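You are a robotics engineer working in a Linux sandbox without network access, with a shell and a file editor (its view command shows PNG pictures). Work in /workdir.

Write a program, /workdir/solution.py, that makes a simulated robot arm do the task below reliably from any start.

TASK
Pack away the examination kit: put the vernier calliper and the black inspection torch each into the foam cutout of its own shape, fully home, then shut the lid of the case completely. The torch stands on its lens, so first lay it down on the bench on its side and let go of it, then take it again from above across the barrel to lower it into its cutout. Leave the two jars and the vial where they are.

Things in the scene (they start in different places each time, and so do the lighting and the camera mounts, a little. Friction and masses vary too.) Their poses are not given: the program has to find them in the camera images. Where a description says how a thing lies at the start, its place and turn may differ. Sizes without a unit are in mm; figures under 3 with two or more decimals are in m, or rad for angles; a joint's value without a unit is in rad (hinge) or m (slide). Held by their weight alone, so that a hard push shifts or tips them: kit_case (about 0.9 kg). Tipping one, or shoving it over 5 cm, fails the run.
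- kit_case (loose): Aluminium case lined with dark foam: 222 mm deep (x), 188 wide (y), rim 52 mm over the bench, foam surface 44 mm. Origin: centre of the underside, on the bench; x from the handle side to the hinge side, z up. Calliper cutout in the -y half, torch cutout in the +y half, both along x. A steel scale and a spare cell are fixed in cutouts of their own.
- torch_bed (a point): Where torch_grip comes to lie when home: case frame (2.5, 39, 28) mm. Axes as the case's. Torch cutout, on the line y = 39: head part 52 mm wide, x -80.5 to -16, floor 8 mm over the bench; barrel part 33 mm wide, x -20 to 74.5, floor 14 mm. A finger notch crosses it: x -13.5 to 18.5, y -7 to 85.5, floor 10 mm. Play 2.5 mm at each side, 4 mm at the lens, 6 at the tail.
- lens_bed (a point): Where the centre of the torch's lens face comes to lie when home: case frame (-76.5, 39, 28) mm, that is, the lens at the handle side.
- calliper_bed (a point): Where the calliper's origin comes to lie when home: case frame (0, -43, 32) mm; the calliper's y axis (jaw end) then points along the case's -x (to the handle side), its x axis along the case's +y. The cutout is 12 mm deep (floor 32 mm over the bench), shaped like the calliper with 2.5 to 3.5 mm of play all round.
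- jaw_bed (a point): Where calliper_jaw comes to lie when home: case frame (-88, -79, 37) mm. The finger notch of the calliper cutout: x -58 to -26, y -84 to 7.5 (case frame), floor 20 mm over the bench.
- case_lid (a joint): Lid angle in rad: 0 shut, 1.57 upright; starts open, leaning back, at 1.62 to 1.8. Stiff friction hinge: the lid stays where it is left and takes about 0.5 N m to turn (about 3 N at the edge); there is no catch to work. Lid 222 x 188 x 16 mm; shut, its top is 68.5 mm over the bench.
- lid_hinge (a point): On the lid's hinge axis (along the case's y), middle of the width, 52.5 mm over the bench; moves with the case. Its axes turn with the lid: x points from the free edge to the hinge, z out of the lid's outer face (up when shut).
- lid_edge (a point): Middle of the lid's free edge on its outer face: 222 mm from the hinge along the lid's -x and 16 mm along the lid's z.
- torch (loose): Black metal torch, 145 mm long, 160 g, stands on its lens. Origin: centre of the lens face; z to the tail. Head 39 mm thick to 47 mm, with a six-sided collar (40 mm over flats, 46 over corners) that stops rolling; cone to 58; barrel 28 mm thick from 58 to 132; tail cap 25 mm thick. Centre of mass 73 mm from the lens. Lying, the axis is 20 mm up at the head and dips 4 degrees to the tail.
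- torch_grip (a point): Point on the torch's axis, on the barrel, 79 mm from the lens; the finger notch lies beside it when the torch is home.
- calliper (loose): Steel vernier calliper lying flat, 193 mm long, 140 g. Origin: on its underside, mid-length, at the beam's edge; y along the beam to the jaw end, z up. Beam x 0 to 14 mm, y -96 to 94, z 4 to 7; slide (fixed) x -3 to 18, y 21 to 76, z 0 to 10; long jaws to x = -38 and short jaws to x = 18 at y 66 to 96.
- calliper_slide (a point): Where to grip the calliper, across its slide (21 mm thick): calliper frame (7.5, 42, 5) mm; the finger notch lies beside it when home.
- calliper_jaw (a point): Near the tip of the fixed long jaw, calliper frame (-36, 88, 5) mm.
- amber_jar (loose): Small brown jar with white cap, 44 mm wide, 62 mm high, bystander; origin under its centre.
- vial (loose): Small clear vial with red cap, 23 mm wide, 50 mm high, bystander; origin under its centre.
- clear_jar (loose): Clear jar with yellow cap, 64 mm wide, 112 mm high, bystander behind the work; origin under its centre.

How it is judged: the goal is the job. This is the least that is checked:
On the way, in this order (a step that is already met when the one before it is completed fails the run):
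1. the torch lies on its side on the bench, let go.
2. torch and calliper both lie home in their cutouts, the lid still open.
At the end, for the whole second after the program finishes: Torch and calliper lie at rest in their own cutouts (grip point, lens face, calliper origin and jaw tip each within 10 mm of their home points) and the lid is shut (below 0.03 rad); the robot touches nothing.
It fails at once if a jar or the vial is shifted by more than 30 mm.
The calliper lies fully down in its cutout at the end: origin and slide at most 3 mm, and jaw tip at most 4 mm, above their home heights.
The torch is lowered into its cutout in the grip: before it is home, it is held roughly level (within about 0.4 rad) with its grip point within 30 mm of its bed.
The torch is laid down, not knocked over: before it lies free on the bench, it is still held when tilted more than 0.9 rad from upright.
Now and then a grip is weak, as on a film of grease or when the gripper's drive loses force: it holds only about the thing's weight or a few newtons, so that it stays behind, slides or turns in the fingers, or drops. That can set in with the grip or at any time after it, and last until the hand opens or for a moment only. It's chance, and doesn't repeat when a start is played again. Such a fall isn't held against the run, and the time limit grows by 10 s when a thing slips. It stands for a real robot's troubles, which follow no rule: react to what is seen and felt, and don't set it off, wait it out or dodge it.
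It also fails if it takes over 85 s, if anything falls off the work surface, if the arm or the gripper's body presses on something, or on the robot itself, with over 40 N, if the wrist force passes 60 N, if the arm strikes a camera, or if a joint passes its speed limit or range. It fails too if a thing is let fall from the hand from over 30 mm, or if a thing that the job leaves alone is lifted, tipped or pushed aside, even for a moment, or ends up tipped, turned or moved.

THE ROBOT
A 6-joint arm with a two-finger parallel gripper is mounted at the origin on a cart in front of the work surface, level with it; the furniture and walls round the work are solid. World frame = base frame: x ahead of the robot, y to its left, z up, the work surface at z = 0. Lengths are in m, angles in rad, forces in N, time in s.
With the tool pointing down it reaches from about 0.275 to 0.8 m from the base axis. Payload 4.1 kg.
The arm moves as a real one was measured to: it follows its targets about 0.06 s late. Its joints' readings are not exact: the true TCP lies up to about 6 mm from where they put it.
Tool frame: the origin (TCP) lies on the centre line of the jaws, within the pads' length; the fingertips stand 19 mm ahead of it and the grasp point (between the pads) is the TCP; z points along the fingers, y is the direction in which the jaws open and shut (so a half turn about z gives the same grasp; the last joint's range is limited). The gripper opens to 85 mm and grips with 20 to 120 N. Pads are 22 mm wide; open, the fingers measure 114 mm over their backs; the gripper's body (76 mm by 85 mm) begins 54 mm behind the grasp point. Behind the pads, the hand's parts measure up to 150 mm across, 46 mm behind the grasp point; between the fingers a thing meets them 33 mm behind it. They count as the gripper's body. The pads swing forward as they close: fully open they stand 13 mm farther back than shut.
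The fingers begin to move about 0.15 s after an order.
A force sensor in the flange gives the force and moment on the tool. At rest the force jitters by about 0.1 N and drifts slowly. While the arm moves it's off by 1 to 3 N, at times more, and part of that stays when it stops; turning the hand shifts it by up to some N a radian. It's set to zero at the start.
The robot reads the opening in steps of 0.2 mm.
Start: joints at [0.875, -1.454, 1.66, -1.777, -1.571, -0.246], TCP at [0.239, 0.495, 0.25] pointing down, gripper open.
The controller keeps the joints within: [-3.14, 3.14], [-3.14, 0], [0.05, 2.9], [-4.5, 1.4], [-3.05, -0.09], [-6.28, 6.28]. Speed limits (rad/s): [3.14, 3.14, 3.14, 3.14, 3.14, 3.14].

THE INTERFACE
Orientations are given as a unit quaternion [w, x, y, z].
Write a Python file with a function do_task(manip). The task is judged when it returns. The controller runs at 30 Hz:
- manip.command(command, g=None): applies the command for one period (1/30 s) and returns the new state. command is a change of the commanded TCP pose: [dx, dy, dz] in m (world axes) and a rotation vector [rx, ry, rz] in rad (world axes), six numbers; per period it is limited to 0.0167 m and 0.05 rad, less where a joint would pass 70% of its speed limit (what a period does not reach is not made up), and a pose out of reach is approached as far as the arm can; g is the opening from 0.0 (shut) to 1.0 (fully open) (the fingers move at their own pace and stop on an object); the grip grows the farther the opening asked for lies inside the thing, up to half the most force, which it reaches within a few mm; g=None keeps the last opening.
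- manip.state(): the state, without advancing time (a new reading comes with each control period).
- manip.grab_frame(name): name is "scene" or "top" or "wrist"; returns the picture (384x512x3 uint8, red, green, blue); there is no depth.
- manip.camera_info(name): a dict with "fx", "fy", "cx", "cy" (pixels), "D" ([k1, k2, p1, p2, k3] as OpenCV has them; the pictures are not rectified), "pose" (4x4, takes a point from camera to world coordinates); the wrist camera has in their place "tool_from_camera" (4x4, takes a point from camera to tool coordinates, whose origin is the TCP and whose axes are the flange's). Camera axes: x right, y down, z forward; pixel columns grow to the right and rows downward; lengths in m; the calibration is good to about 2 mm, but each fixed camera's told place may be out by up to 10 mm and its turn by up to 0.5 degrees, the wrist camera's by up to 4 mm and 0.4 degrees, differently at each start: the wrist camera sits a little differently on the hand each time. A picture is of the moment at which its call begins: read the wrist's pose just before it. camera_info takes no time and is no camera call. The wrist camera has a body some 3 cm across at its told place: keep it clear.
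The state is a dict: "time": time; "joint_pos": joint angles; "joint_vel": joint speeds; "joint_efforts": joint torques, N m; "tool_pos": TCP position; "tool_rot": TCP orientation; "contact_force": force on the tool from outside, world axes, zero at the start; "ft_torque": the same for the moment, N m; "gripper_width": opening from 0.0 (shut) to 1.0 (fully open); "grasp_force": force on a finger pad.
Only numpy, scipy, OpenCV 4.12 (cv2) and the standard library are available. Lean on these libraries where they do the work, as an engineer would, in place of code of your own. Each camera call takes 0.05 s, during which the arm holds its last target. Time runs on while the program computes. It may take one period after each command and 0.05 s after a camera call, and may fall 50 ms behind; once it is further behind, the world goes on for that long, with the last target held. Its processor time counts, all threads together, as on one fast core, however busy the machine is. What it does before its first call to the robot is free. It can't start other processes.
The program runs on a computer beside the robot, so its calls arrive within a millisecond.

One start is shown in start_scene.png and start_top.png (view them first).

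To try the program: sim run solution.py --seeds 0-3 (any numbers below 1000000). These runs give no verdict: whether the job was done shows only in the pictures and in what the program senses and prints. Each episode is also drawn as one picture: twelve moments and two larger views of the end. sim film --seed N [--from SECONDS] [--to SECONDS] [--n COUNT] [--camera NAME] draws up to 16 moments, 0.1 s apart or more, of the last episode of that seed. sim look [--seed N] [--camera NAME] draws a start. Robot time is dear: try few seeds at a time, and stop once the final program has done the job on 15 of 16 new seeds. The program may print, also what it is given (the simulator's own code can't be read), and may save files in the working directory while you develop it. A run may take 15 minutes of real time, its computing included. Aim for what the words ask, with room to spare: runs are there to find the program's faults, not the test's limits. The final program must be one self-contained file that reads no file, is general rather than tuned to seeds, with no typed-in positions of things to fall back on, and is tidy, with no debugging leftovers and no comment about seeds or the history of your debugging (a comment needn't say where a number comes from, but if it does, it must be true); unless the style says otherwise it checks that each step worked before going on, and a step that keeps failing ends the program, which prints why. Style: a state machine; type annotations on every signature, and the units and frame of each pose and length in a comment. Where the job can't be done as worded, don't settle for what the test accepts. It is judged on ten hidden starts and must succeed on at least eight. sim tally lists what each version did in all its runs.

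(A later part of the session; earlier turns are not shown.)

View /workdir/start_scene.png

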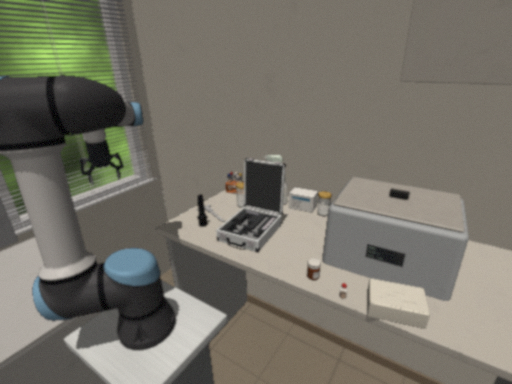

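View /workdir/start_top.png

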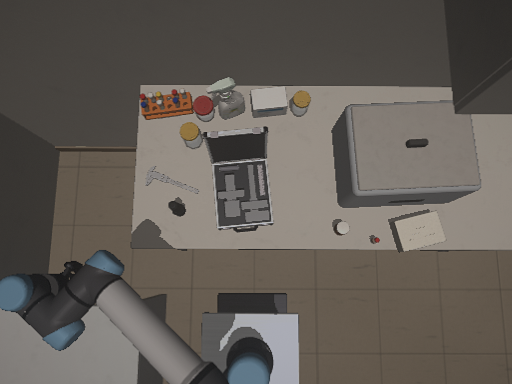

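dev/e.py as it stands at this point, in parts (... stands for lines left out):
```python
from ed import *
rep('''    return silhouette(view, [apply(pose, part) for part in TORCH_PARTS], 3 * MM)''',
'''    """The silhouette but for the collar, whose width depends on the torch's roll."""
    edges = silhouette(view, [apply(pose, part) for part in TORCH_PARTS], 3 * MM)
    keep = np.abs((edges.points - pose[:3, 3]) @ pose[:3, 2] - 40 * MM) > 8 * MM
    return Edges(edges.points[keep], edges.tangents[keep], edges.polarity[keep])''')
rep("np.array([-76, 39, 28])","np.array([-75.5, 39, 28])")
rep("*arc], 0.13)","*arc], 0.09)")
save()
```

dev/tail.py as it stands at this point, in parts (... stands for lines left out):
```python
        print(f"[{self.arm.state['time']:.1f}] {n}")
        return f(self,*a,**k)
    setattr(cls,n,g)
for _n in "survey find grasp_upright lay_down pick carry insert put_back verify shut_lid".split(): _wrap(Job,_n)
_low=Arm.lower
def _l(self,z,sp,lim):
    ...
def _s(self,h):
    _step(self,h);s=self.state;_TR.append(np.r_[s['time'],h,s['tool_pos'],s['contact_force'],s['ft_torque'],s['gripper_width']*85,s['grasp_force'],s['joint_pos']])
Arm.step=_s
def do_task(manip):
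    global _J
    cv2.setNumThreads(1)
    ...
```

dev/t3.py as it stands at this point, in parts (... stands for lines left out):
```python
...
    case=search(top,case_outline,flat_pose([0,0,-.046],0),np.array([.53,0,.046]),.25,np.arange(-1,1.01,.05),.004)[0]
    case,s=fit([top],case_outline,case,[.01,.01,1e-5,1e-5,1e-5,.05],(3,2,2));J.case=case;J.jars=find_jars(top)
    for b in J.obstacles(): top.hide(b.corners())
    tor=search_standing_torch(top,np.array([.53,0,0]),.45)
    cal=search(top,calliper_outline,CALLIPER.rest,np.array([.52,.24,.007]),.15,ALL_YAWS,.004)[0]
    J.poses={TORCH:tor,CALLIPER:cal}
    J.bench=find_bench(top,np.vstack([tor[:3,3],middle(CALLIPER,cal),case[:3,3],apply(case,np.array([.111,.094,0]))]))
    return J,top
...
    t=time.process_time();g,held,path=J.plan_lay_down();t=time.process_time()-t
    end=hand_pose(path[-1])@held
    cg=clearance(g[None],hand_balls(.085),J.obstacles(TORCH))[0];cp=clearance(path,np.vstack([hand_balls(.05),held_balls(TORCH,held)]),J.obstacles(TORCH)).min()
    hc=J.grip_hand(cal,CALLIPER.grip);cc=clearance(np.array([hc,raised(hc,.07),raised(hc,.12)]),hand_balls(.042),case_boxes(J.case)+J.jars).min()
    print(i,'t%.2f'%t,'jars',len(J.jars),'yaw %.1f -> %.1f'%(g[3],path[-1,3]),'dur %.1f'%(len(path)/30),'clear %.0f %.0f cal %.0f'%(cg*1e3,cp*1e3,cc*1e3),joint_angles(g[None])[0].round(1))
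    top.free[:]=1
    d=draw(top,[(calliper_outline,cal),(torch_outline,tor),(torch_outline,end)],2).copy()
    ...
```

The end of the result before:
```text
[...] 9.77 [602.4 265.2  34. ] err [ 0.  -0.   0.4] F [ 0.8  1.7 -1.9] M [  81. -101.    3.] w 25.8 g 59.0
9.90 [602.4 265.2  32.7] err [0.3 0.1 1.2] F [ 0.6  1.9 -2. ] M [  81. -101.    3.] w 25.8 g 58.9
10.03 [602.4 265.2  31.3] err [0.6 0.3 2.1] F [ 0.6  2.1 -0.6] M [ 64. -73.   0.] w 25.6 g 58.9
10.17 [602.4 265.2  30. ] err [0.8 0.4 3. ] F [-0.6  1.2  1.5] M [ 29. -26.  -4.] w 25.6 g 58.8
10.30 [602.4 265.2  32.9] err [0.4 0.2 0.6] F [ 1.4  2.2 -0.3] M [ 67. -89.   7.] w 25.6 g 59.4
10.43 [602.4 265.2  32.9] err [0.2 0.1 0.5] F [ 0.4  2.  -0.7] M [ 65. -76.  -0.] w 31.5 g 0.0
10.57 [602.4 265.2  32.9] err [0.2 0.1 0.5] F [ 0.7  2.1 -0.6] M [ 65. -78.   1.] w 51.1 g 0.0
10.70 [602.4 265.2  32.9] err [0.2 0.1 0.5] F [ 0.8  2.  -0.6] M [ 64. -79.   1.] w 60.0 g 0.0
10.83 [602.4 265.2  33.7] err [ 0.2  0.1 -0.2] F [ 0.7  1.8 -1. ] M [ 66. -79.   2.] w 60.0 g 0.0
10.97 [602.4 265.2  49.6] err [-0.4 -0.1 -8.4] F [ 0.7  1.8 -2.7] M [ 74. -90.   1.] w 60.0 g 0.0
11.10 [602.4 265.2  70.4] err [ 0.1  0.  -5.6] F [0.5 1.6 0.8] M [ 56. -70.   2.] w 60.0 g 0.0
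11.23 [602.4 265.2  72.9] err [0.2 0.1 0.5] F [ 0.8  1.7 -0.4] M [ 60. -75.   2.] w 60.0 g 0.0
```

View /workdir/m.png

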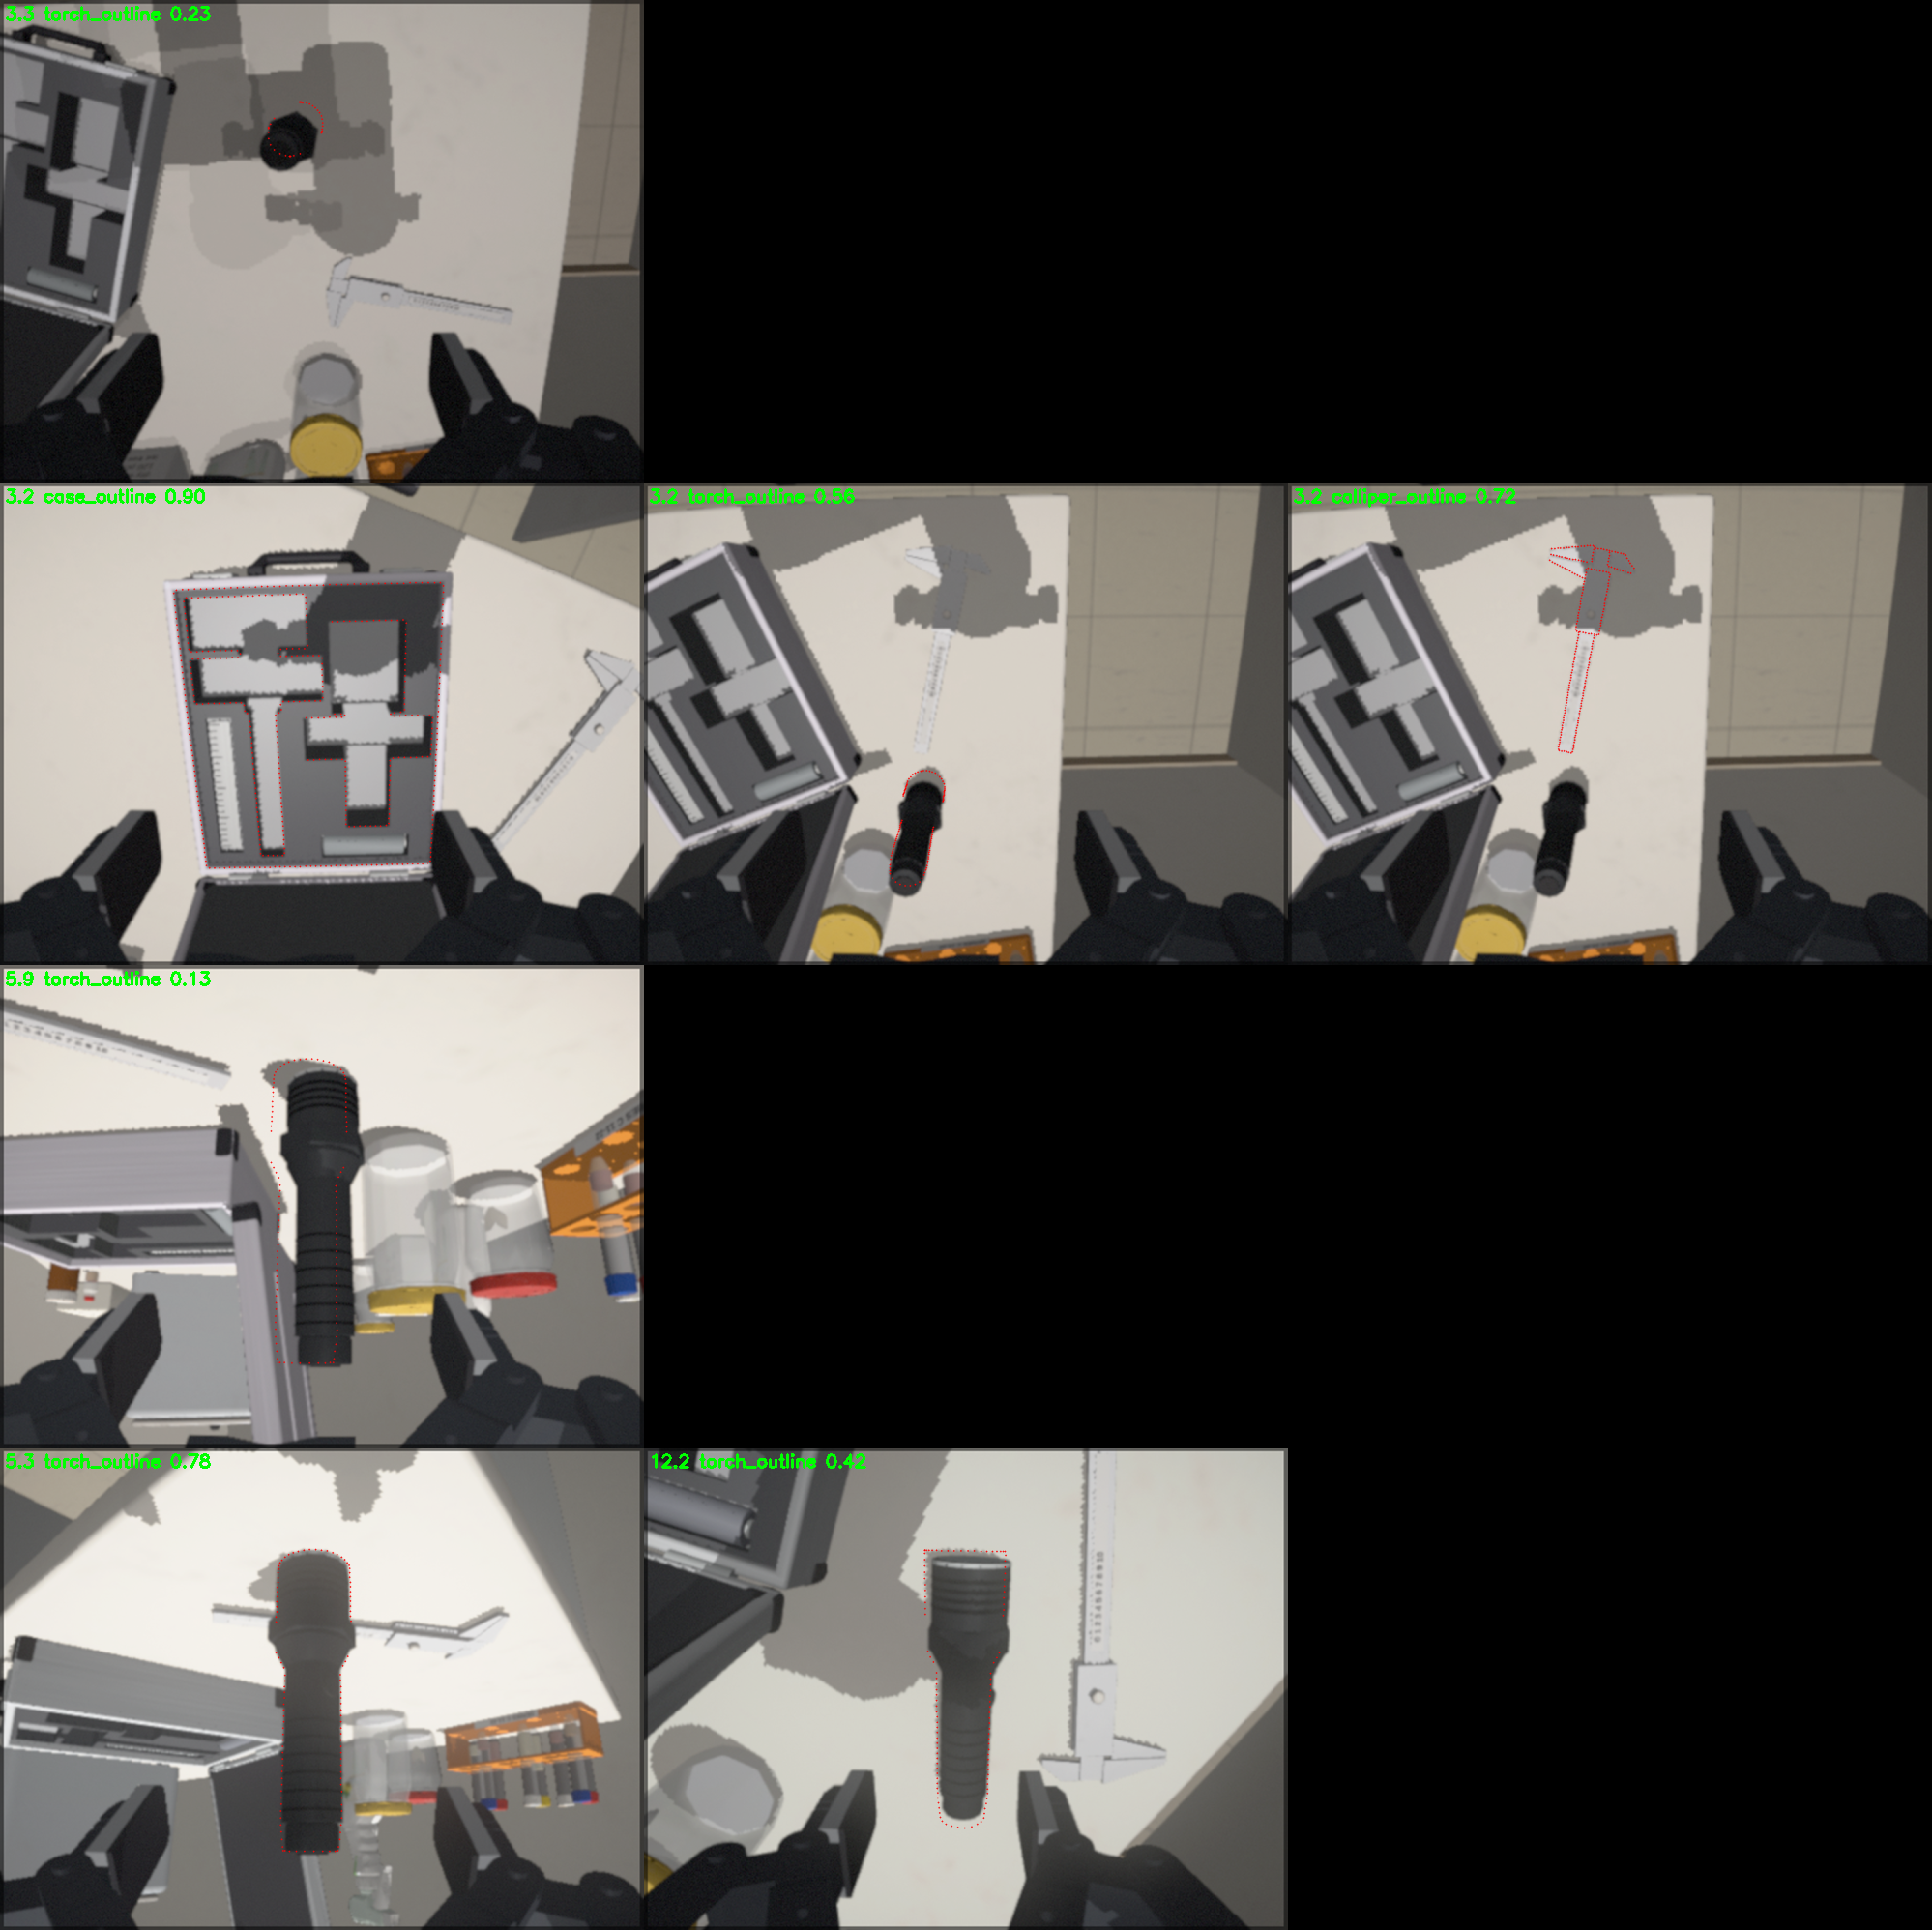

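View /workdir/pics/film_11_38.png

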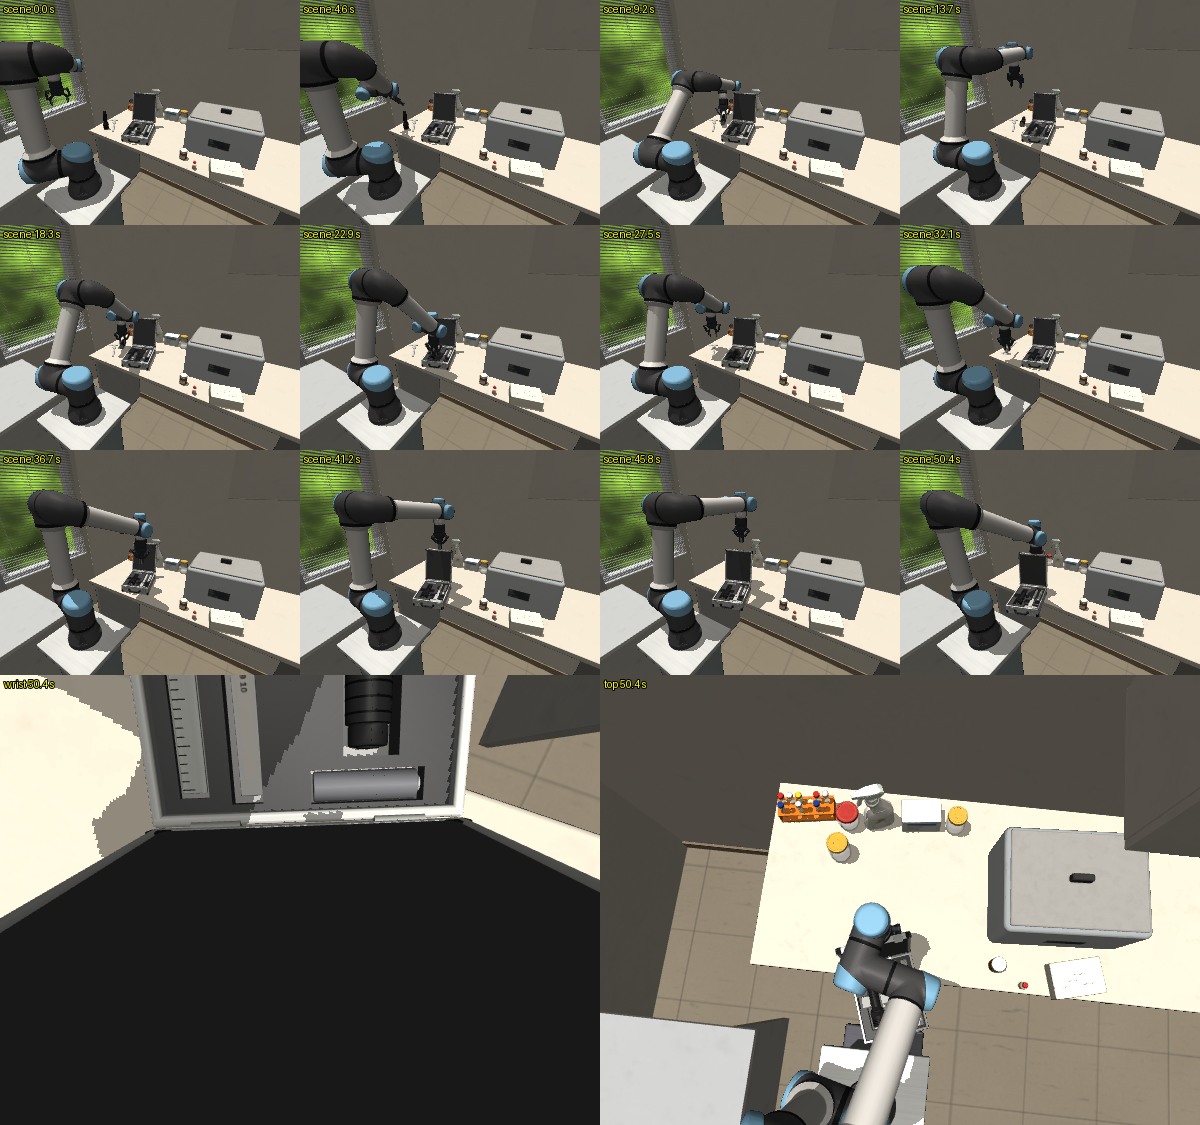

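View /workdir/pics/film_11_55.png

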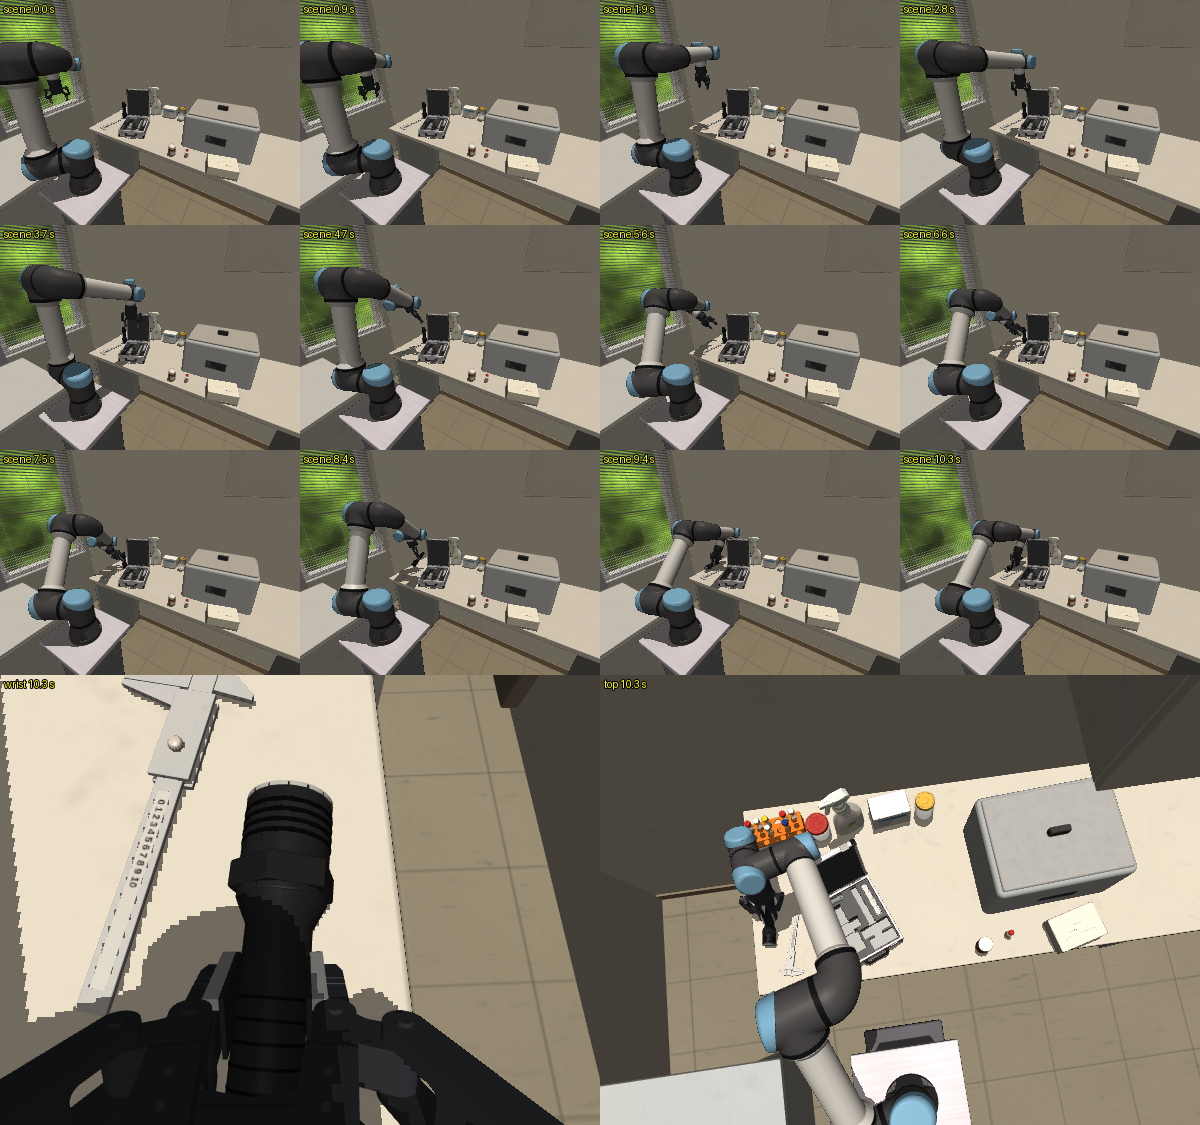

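```bash
cd /workdir; cat > dev/e.py <<'E'
from ed import *
rep('''as the camera sees it; 0: either
''','''as the camera sees it; 0: either
    black: bool = False  # the body is darker than any shadow, so the starkest edge is its own
''')
rep("np.ones(sum(map(len, points))))","np.ones(sum(map(len, points))), True)")
rep('''    best = np.argmax(strength * np.exp(-0.5 * (steps[2:-2] / reach) ** 2), axis=1)
    pick = np.arange(len(best)), best
''','''    merit = peak / (profile[:, :-4, 0] + 5) if edges.black else strength
    chosen = np.argmax(merit * np.exp(-0.5 * (steps[2:-2] / reach) ** 2), axis=1)
    pick = np.arange(len(chosen)), chosen
''')
rep("steps[2:-2][best]","steps[2:-2][chosen]")
rep('''        rows = []
        for view in views:
            points, normals, offsets, strengths = match_edges(view, outline(view, pose), reach)
''','''        rows, samples = [], 0
        for view in views:
            edges = outline(view, pose)
            samples = max(samples, len(edges.points))
            points, normals, offsets, strengths = match_edges(view, edges, reach)
''')
rep("support = float(np.mean(strengths * (np.abs(offsets - jacobian @ change) < 1.2)))",
"found = strengths * (np.abs(offsets - jacobian @ change) < 1.2)\n        support = float(found.sum() / max(len(found), 0.3 * samples))")
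rep("(np.hypot(gx, gy)[..., :1] + 0.06)","(np.hypot(gx, gy)[..., :1] + (0.4 if sample.black else 0.06))")
between("TORCH_PARTS = ","TORCH_DIP",'''TORCH_PARTS = [np.array([[r * np.cos(a), r * np.sin(a), z] for z, r in rings  # torch frame
                         for a in np.linspace(0, 2 * np.pi, 20, endpoint=False)]) * MM
               for rings in ([(0, 19.5), (40, 19.5)], [(34, 22.3), (45, 22.3), (58, 14)],
                             [(50, 14), (132, 14), (145, 12.5)])]
''')
between('''    """The silhouette but for the collar''',"# ----",'''    return silhouette(view, [apply(pose, part) for part in TORCH_PARTS], 3 * MM)


def lid_pose(case: Array, angle: float) -> Array:
    """Pose (world) of the lid's hinge frame at a lid angle (rad)."""
    return case @ make_pose(Rotation.from_euler("y", angle).as_matrix(), HINGE)


def lid_outline(view: View, pose: Array) -> Edges:
    """Both long edges of the lid's free end, between the catches, and the sides of its dark lining."""
    x, y, z = -LID_LENGTH, CASE_HALF[1] - 3 * MM, LID_THICKNESS
    starts = np.array([[x, -0.04, 0], [x, -0.04, z], [x + 0.1, -y, 0], [x + 0.02, y, 0]])
    ends = np.array([[x, 0.04, 0], [x, 0.04, z], [x + 0.02, -y, 0], [x + 0.1, y, 0]])
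    return sample_edges(apply(pose, starts), apply(pose, ends), np.array([1, 0, 1, 1]), 2 * MM)


def measure_lid(view: View, case: Array, angles: Array) -> tuple[float, float]:
    """The best of the lid angles (rad), and the share of the lid's outline found there."""
    scores = []
    for angle in angles:
        _, _, offsets, strengths = match_edges(view, lid_outline(view, lid_pose(case, angle)), 4)
        scores.append(np.sum(strengths / (1 + (offsets / 3) ** 2)) / max(len(offsets), 60))
    return float(angles[np.argmax(scores)]), float(max(scores))


def search_standing_torch(views: Sequence[View], centre: Array, span: float) -> Array:
    """Likeliest pose (world) of the upright torch within `span` (m) of `centre` (m, world)."""
    ticks = np.arange(-span, span, np.clip(span / 15, 2 * MM, 6 * MM))
    feet = np.array(np.meshgrid(ticks, ticks, [0.0])).reshape(3, -1).T + [*centre[:2], 0.0]
    # Probes in the torch and round it: [away from the camera, across, up], m.
    within = np.array([[-14, 0, 4], [0, 14, 20], [0, -14, 20], [0, 0, 50], [0, 9, 90], [0, -9, 90], [7, 0, 143]]) * MM
    around = np.array([[-32, 0, 0], [0, 31, 20], [0, -31, 20], [0, 31, 70], [0, -31, 70], [0, 28, 130],
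                       [0, -28, 130], [28, 0, 150]]) * MM
    score = np.zeros(len(feet))
    for view in views:
        away = unit((feet - view.pose[:3, 3]) * [1, 1, 0])
        axes = np.stack([away, np.cross([0, 0, 1.0], away), np.broadcast_to([0, 0, 1.0], away.shape)], axis=1)
        pixels = view.project(feet[:, None] + np.vstack([within, around]) @ axes)
        shade = np.sqrt(view.sample(pixels.reshape(len(ticks), -1, 2))[..., 0]).reshape(len(feet), -1)
        dark, light = shade[:, :len(within)], np.sort(shade[:, len(within):], axis=1)
        contrast = light[:, 1:5].mean(axis=1) - (dark.mean(axis=1) + dark.max(axis=1)) / 2
        score += contrast * view.shows(pixels[:, :len(within)]).mean(axis=1) ** 2
    possible = (feet[:, 0] > REACH[0]) & (np.linalg.norm(feet, axis=1) < REACH[1] + 0.04)
    return flat_pose(feet[np.argmax(np.where(possible, score, -np.inf))], 0.0)


''')
rep("[0, 0, -254, 70]]","[0, 0, -240, 52],\n             [0, 0, -285, 45]]")
rep('''def reachable(''','''def arm_balls(hands: Array) -> Array:
    """For each hand, the centres (m, world) of balls of ARM_RADIUS along the forearm and wrist."""
    pan, lift, elbow, bend = joint_angles(hands)[:, :4].T
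    left = np.c_[-np.sin(pan), np.cos(pan), 0 * pan]

    def pointing(dip: Array) -> Array:
        return np.c_[np.cos(pan) * np.cos(dip), np.sin(pan) * np.cos(dip), -np.sin(dip)]

    forearm, link = pointing(lift + elbow), pointing(lift + elbow + bend + np.pi / 2)
    end = [0, 0, SHOULDER_HEIGHT] + UPPER_ARM * pointing(lift) + FOREARM * forearm
    offsets = [(0.2, 0, 0), (0.13, 0, 0), (0.06, 0, 0), (0, -0.015, 0), (0, 0.06, 0), (0, WRIST_OFFSET, -0.015),
               (0, WRIST_OFFSET, 0.05), (0, WRIST_OFFSET, WRIST_LINK)]
    return np.stack([end - a * forearm + b * left + c * link for a, b, c in offsets], axis=1)


def reachable(''')
rep("JOINT_LOW =","ARM_RADIUS = 0.052                                                # m\nJOINT_LOW =")
between('''    """For each hand, the gap (m) between the balls''',"def crowding",'''    """For each hand, the gap (m) from the arm and the balls (tool frame) to the nearest box."""
    arm = arm_balls(hands)
    centres = np.concatenate([hands[:, None, :3] + balls[:, :3] @ hand_turns(hands).transpose(0, 2, 1), arm], axis=1)
    radii = np.r_[balls[:, 3], np.full(arm.shape[1], ARM_RADIUS)]
    return np.min([box.distance(centres) - radii for box in boxes], axis=(0, 2))


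''')
between("def case_boxes","def item_boxes",'''def lid_box(case: Array, angle: float) -> Box:
    """The lid at an angle (rad)."""
    return Box(lid_pose(case, angle) @ flat_pose([-LID_LENGTH / 2, 0, LID_THICKNESS / 2], 0.0),
               np.array([LID_LENGTH / 2, CASE_HALF[1], LID_THICKNESS / 2]) + 2 * MM)


def case_boxes(case: Array, lid_angles: Sequence[float]) -> list[Box]:
    """The case, its handle, and the lid at each of the angles (rad) it may have."""
    return [Box(case @ flat_pose([0, 0, RIM_HEIGHT / 2], 0.0), np.r_[CASE_HALF + 2 * MM, RIM_HEIGHT / 2]),
            Box(case @ flat_pose([-CASE_HALF[0], 0, 0.025], 0.0), np.array([0.028, 0.045, 0.015])),
            *(lid_box(case, angle) for angle in lid_angles)]


''')
rep("LID_LENGTH, LID_THICKNESS, LID_WIDEST = 222 * MM, 16 * MM, 1.8  # m, m, rad","LID_LENGTH, LID_THICKNESS = 222 * MM, 16 * MM\nLID_START_ANGLES = (1.62, 1.71, 1.8)                 # rad: least, middle, most")
rep("boxes = case_boxes(self.case) + self.jars","boxes = case_boxes(self.case, self.lid) + self.jars")
rep("        self.jars: list[Box] = []\n","        self.lid: Sequence[float] = LID_START_ANGLES  # rad: the angles the lid may have\n        self.jars: list[Box] = []\n")
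rep("            if np.linalg.norm(self.force() - rest) > limit:\n","            held_up = self.state[\"tool_pos\"][2] - self.hand[2] > 0.06 * speed + 1.5 * MM\n            if held_up or np.linalg.norm(self.force() - rest) > limit:\n")
rep("    SHUT_LID = auto()\n","    LOOK_AT_LID = auto()\n    TURN_LID = auto()\n    PRESS_LID = auto()\n")
rep("State.SHUT_LID: self.shut_lid}","State.LOOK_AT_LID: self.look_at_lid, State.TURN_LID: self.turn_lid, State.PRESS_LID: self.press_lid}")
rep("            return State.SHUT_LID\n","            return State.LOOK_AT_LID\n")
rep("LID_CONTACT = 195 * MM                # from the hinge: where the fingers push the lid",
"""LID_GRIP, LID_CONTACT = 212 * MM, 198 * MM  # from the hinge: the TCP in the grip; where the lid is pressed
LID_TURNED = 0.95                     # rad: below this, pressing on the lid no longer drags the case""")
rep('''        return best(fit(views, item.outline, guess, spread, (5, 4, 3, 2, 2), item.pivot)
                    for guess in search(views[0], item.outline, item.rest, centre, span, yaws, cell, count))''',
'''        reaches = (10, 8, 6, 4, 3, 2) if item is TORCH else (5, 4, 3, 2, 2)
        return best(fit(views, item.outline, guess, spread, reaches, item.pivot) for view in views
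                    for guess in search(view, item.outline, item.rest, centre, span, yaws, cell, count))''')
rep("(3.5 * MM, 5)","(3.5 * MM, 3)")
rep("search_standing_torch(views[0], centre, span)","search_standing_torch(views, centre, span)")
rep("search_standing_torch(top, ahead, 0.45)","search_standing_torch([top], ahead, 0.45)")
between('''            """Cost of an elbow''','''        yaws = np.arange(0.5''','''            """Cost of a nearly folded or stretched elbow, and of a wrist out among the unsurveyed clutter."""
            cost = 6 * np.maximum(np.abs(joint_angles(hands)[:, 2] - 1.7) - 0.5, 0)
            cost += crowding(REACH[1] - arm_balls(hands)[..., 0].max(axis=1), 0.02)
            return np.where(reachable(hands), cost, np.inf)

''')
between("        self.travel(self.overview((torch","        self.travel(np.r_[apply(self.case, np.array([-0.02",'''        side = (torch[1, 3] + self.case[1, 3] + np.copysign(0.3, torch[1, 3] - self.case[1, 3])) / 2
        views = []
        for x in (ahead[0] - 0.05, ahead[0] + 0.07):
            self.travel(self.overview(np.array([x, side])), resume=State.SURVEY)
            views.append(arm.look())
        told = arm.tool_from_camera
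        if arm.calibrate([view.image for view in (first, *views)]) < SEEN:
            raise StepFailed("the wrist camera does not show the pads", State.SURVEY)
        for view in views:
            view.pose = view.pose @ np.linalg.inv(told) @ arm.tool_from_camera

''')
between("        for box in case_boxes(case):","        if support < SEEN:\n            raise StepFailed(\"no calliper",'''        for view, box in product(views, case_boxes(case, self.lid)):
            view.hide(box.corners())
        torch, support = self.upright(views, torch[:3, 3], 0.05)
        if support < SEEN:
            raise StepFailed("no upright torch is to be seen", State.SURVEY)
        for view, part in product(views, TORCH.parts):
            view.hide(apply(torch, part))
        calliper, support = self.on_bench(CALLIPER, views, np.array([ahead[0], side]), 0.19, ALL_YAWS)
''')
rep("from typing import","from itertools import product\nfrom typing import")
between("        torch = self.poses[TORCH]\n        seen, support","        arm.ask_opening(60",'''        foot = self.poses[TORCH][:3, 3]
        seen, support = self.upright([arm.look()], foot, 0.012)
        if support < 0.45:
            raise StepFailed("the torch does not stand where it should", State.FIND)
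        correction = np.r_[seen[:2, 3] - foot[:2], 0, arm.hand[3] - grasp[3], 0, 0]
''')
between("    def lid_hand(","def do_task",'''    def facing_lid(self) -> float:
        """Hand's yaw (rad) with the camera on the handle side, wound like the present one."""
        yaw = heading(self.case[:3, 0]) + np.pi
        return float(yaw + 2 * np.pi * np.round((self.arm.hand[3] - yaw) / (2 * np.pi)))

    def look_at_lid(self) -> State:
        """Measure the lid's angle from above its free edge."""
        arm = self.arm
        arm.ask_opening(60 * MM)
        edge = apply(lid_pose(self.case, float(np.mean(self.lid))), np.array([-LID_LENGTH, 0, 0]))
        self.travel(np.r_[edge[:2], edge[2] + 0.055, self.facing_lid(), 0, 0], resume=State.LOOK_AT_LID)
        view = arm.look()
        angles = np.arange(max(min(self.lid) - 0.25, 0.0), min(max(self.lid) + 0.25, 1.85), 0.005)
        angle, support = measure_lid(view, self.case, angles)
        if support < 0.4:
            raise StepFailed("the lid's edge is not to be seen", State.LOOK_AT_LID)
        self.lid = (angle,)
        return State.TURN_LID if angle > LID_TURNED + 0.2 else State.PRESS_LID

    def turn_lid(self) -> State:
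        """Grip the lid's edge and turn it forward: a mere push on the upright lid would drag the case."""
        arm, start = self.arm, self.lid[0]
        lid_from_tool = make_pose([[0, 0, 1], [1, 0, 0], [0, 1, 0]], [-LID_GRIP, 0, LID_THICKNESS / 2])

        def hand_at(angle: float, back: float = 0.0) -> Array:
            """Hand on the lid's edge at a lid angle (rad), drawn `back` (m) from it."""
            return pose_hand(lid_pose(self.case, angle) @ lid_from_tool @ flat_pose([0, 0, -back], 0.0), arm.hand[3])

        arm.ask_opening(50 * MM)
        clear = raised(hand_at(start, 0.045), hand_at(start, 0.045)[2] + 0.005)
        arm.follow(trajectory([arm.hand, clear, hand_at(start, 0.03), hand_at(start)], 0.15), State.LOOK_AT_LID)
        rest = arm.force()[2]
        arm.set_opening(LID_THICKNESS - 4 * MM)
        gripped, angle, give = arm.opening(), start, 0.0
        holding = abs(gripped - LID_THICKNESS) < 5 * MM
        arc = trajectory([hand_at(a) for a in np.linspace(start, LID_TURNED, 12)], 0.08)
        for hand, angle_there in zip(arc, np.linspace(start, LID_TURNED, len(arc))):
            if not holding:
                break
            load = arm.force()[2] - rest
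            give += np.clip(0.005 * MM * (load - 5.0), -0.1 * MM, 0.3 * MM)  # keep a light press on the hinge
            arm.step(raised(hand, hand[2] + max(give, -3 * MM)))
            angle, holding = angle_there, arm.opening() < gripped + 3 * MM and load < 35
        arm.set_opening(40 * MM)
        self.lid = (angle,)
        arm.follow(trajectory([arm.hand, arm.hand - 0.05 * np.r_[hand_pose(arm.hand)[:3, 2], 0, 0, 0]], 0.2),
                   State.LOOK_AT_LID)
        if not holding:
            raise StepFailed("the grip on the lid did not hold", State.LOOK_AT_LID)
        return State.LOOK_AT_LID

    def press_lid(self) -> State:
        """Press the lid down along its arc with the shut fingertips, until the rim is felt."""
        arm, start = self.arm, self.lid[0] + 0.1

        def hand_at(angle: float) -> Array:
            """Hand whose fingertips touch the lid's outer face at a lid angle (rad)."""
            point = apply(lid_pose(self.case, angle), np.array([-LID_CONTACT, 0, LID_THICKNESS]))
            return np.r_[point + PAD_HALF_WIDTH * self.case[:3, 0] + [0, 0, tip_depth(0.0)], self.facing_lid(), 0, 0]

        arm.set_opening(0.0)
        arm.follow(trajectory([arm.hand, raised(hand_at(start), arm.hand[2]), hand_at(start)], 0.2), State.LOOK_AT_LID)
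        self.lid = (0.0, start / 2, start)
        arm.follow(trajectory([hand_at(a) for a in np.linspace(start, 0.045, 16)], 0.1), State.LOOK_AT_LID)
        shut = hand_at(0.0)[2]
        pressed = arm.lower(shut - 4 * MM, 0.007, 6.0)
        gap = arm.hand[2] - shut
        arm.follow(trajectory([arm.hand, raised(arm.hand, arm.hand[2] + 0.06)], 0.2), State.LOOK_AT_LID)
        if not pressed or gap > 3.5 * MM:
            raise StepFailed("the lid does not come down onto the rim", State.LOOK_AT_LID)
        return State.DONE


''')
save()
E
python3 dev/e.py
python3 - <<'E'
s=open('dev/tail.py').read()
s=s.replace("verify shut_lid","verify look_at_lid turn_lid press_lid")
s=s.replace("def do_task","""_ml=measure_lid
def measure_lid(v,case,angles):
    a,s=_ml(v,case,angles);print(f'   lid {a:.3f} s={s:.2f}')
    _LOG.append(dict(t=_J.arm.state['time'],name='lid_outline',ims=[v.image],free=[v.free.copy()],poses=[v.pose.copy()],K=v.matrix,D=v.distortion,pose=lid_pose(case,a),s=s,case=case))
    return a,s
def do_task""")
open('dev/tail.py','w').write(s)
s=open('dev/t3.py').read()
s=s.replace("search_standing_torch(top,","search_standing_torch([top],")
s=s.replace("    cal=search(top,calliper_outline,CALLIPER.rest,np.array([.52,.24,.007]),.15,ALL_YAWS,.004)[0]\n","""    pl=find_bench(top,np.vstack([tor[:3,3],[.42,.3,0],[.65,.3,0],case[:3,3],apply(case,np.array([.111,.094,0]))]))
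    f0=top.free.copy();top.free&=cv2.erode(cv2.fillConvexPoly(0*top.free,top.project(np.c_[pl,0*pl[:,0]]).astype(int),1),np.ones((3,3),'u1'))
    cal=search(top,calliper_outline,CALLIPER.rest,np.array([.52,.24,.007]),.15,ALL_YAWS,.004)[0];top.free=f0
""")
s=s.replace("case_boxes(J.case)","case_boxes(J.case,J.lid)").replace("print(i,'t%.2f'%t,","print(i,tor[:2,3].round(2),")
open('dev/t3.py','w').write(s)
E
OMP_NUM_THREADS=1 python3 dev/t3.py | sort -n
```

```text
0 [0.58 0.33] jars 2 yaw 4.3 -> 4.4 dur 1.6 clear 61 61 cal 142 [ 0.  -1.   2.1 -3.1 -0.7 -4.1]
1 [0.46 0.35] jars 2 yaw 2.9 -> 3.5 dur 1.6 clear 174 42 cal 18 [ 0.7 -1.   2.2 -3.4 -2.3 -2.4]
2 [0.49 0.31] jars 2 yaw 2.7 -> 2.8 dur 1.6 clear 97 36 cal 50 [ 0.7 -1.   2.1 -3.2 -2.4 -2.3]
3 [0.51 0.35] jars 2 yaw 2.9 -> 3.1 dur 1.6 clear 91 48 cal 135 [ 0.7 -1.   2.1 -3.4 -2.3 -2.5]
8 [0.51 0.23] jars 2 yaw 2.5 -> 2.5 dur 1.6 clear 64 43 cal 174 [ 0.6 -1.1  2.2 -3.1 -2.4 -2.2]
9 [0.47 0.21] jars 2 yaw 2.1 -> 2.1 dur 1.6 clear 128 71 cal 95 [ 0.6 -1.1  2.  -2.4 -2.5 -1.5]
10 [0.54 0.26] jars 2 yaw 2.7 -> 3.1 dur 1.6 clear 72 46 cal 132 [ 0.5 -1.   2.1 -3.4 -2.3 -2.4]
11 [0.55 0.2 ] jars 2 yaw 1.9 -> 2.5 dur 1.6 clear 61 -13 cal 83 [ 0.5 -1.   1.7 -2.1 -2.5 -1.3]
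12 [0.52 0.15] jars 2 yaw 2.3 -> 3.1 dur 1.7 clear 86 39 cal 13 [ 0.4 -1.1  2.2 -3.1 -2.5 -2.1]
13 [0.66 0.22] jars 2 yaw 4.1 -> 3.8 dur 1.6 clear 45 36 cal 142 [-0.2 -1.   2.  -3.1 -0.7 -4. ]
14 [0.54 0.31] jars 2 yaw 4.5 -> 4.4 dur 1.7 clear 47 8 cal 146 [-0.1 -1.1  2.1 -2.8 -0.6 -4.5]
15 [0.53 0.29] jars 2 yaw 2.7 -> 4.4 dur 2.1 clear 67 19 cal 57 [ 0.6 -1.   2.1 -3.3 -2.3 -2.4]
16 [0.51 0.25] jars 2 yaw 2.5 -> 2.8 dur 1.6 clear 84 51 cal 164 [ 0.6 -1.1  2.1 -3.1 -2.4 -2.1]
17 [0.55 0.24] jars 2 yaw 2.7 -> 3.1 dur 1.6 clear 61 20 cal 180 [ 0.5 -1.   2.1 -3.4 -2.3 -2.5]
18 [0.52 0.18] jars 2 yaw 2.3 -> 3.8 dur 2.0 clear 61 30 cal 47 [ 0.5 -1.1  2.1 -3.  -2.5 -2. ]
19 [0.45 0.29] jars 2 yaw 2.5 -> 3.5 dur 1.8 clear 59 39 cal 32 [ 0.7 -1.1  2.1 -2.9 -2.5 -1.9]
24 [0.65 0.28] jars 2 yaw 2.7 -> 2.8 dur 1.6 clear 97 56 cal 174 [ 0.5 -0.9  1.8 -3.3 -2.3 -2.5]
25 [0.62 0.25] jars 2 yaw 4.3 -> 4.8 dur 1.6 clear 51 -14 cal 137 [-0.1 -1.   2.  -2.9 -0.7 -4.3]
26 [0.46 0.32] jars 2 yaw 4.7 -> 4.1 dur 1.6 clear 44 44 cal 35 [-0.1 -1.2  2.2 -2.5 -0.6 -4.8]
27 [0.45 0.34] jars 2 yaw 4.9 -> 4.4 dur 1.6 clear 42 43 cal 41 [-0.  -1.2  2.1 -2.2 -0.6 -5.1]
28 [0.49 0.32] jars 2 yaw 2.7 -> 3.1 dur 1.6 clear 67 44 cal 145 [ 0.7 -1.   2.1 -3.2 -2.4 -2.3]
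29 [0.59 0.37] jars 2 yaw 4.5 -> 4.4 dur 1.6 clear 30 30 cal 40 [ 0.  -1.   2.  -2.9 -0.7 -4.3]
30 [0.61 0.31] jars 2 yaw 3.1 -> 3.1 dur 1.7 clear 77 40 cal 202 [ 0.4 -0.9  2.  -3.6 -1.9 -2.9]
31 [0.49 0.28] jars 2 yaw 4.7 -> 4.4 dur 1.6 clear 61 26 cal 23 [-0.1 -1.2  2.1 -2.3 -0.6 -4.9]
32 [0.64 0.25] jars 2 yaw 3.7 -> 4.4 dur 1.8 clear 38 26 cal 175 [-0.  -1.   2.1 -3.6 -1.1 -3.5]
33 [0.52 0.26] jars 2 yaw 4.5 -> 4.4 dur 1.6 clear 38 38 cal 90 [-0.2 -1.2  2.2 -2.6 -0.6 -4.6]
34 [0.49 0.25] jars 2 yaw 2.1 -> 2.1 dur 1.6 clear 69 43 cal 95 [ 0.6 -1.1  1.9 -2.3 -2.5 -1.4]
35 [0.45 0.16] jars 2 yaw 4.7 -> 4.1 dur 1.7 clear 39 40 cal 121 [-0.4 -1.4  2.2 -1.9 -0.7 -5.4]
40 [0.47 0.17] jars 2 yaw 1.9 -> 1.8 dur 1.6 clear 74 48 cal 61 [ 0.5 -1.2  2.  -2.2 -2.5 -1.3]
41 [0.49 0.36] jars 2 yaw 1.9 -> 1.5 dur 1.6 clear 64 24 cal 22 [ 0.7 -0.9  1.4 -1.6 -2.4 -0.9]
42 [0.55 0.19] jars 2 yaw 2.5 -> 3.1 dur 1.8 clear 64 8 cal 101 [ 0.4 -1.   2.1 -3.3 -2.4 -2.3]
43 [0.46 0.14] jars 2 yaw 2.1 -> 2.1 dur 1.6 clear 88 44 cal 137 [ 0.5 -1.2  2.2 -2.7 -2.5 -1.7]
44 [0.63 0.21] jars 2 yaw 2.9 -> 3.5 dur 1.7 clear 59 35 cal 127 [ 0.3 -1.   2.1 -3.6 -2.  -2.8]
45 [0.49 0.34] jars 2 yaw 2.7 -> 2.8 dur 1.6 clear 76 44 cal 204 [ 0.7 -1.   2.1 -3.2 -2.4 -2.2]
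46 [0.6  0.37] jars 2 yaw 2.7 -> 2.8 dur 1.6 clear 115 39 cal 200 [ 0.6 -0.9  1.8 -3.1 -2.4 -2.3]
47 [0.4  0.32] jars 2 yaw 2.5 -> 2.8 dur 1.6 clear 183 64 cal 39 [ 0.8 -1.1  2.1 -2.7 -2.5 -1.7]
48 [0.5  0.31] jars 2 yaw 2.7 -> 3.1 dur 1.6 clear 90 57 cal 202 [ 0.7 -1.   2.1 -3.2 -2.4 -2.3]
49 [0.61 0.22] jars 2 yaw 2.1 -> 1.5 dur 1.7 clear 30 39 cal 125 [ 0.5 -0.9  1.7 -2.5 -2.5 -1.7]
50 [0.48 0.13] jars 2 yaw 2.1 -> 2.1 dur 1.6 clear 83 49 cal 86 [ 0.4 -1.2  2.2 -2.7 -2.5 -1.7]
51 [0.58 0.37] jars 2 yaw 4.5 -> 4.4 dur 1.6 clear 52 45 cal 115 [ 0.1 -1.   2.  -2.9 -0.7 -4.3]
56 [0.4  0.23] jars 2 yaw 2.1 -> 2.8 dur 1.7 clear 74 50 cal 176 [ 0.7 -1.2  2.1 -2.2 -2.5 -1.3]
57 [0.51 0.32] jars 2 yaw 2.7 -> 3.1 dur 1.6 clear 83 35 cal 83 [ 0.7 -1.   2.1 -3.2 -2.4 -2.3]
58 [0.52 0.29] jars 2 yaw 2.1 -> 2.1 dur 1.6 clear 61 38 cal 212 [ 0.6 -1.   1.8 -2.2 -2.5 -1.4]
59 [0.47 0.22] jars 2 yaw 2.3 -> 2.8 dur 1.6 clear 95 33 cal 17 [ 0.6 -1.1  2.1 -2.8 -2.5 -1.8]
```

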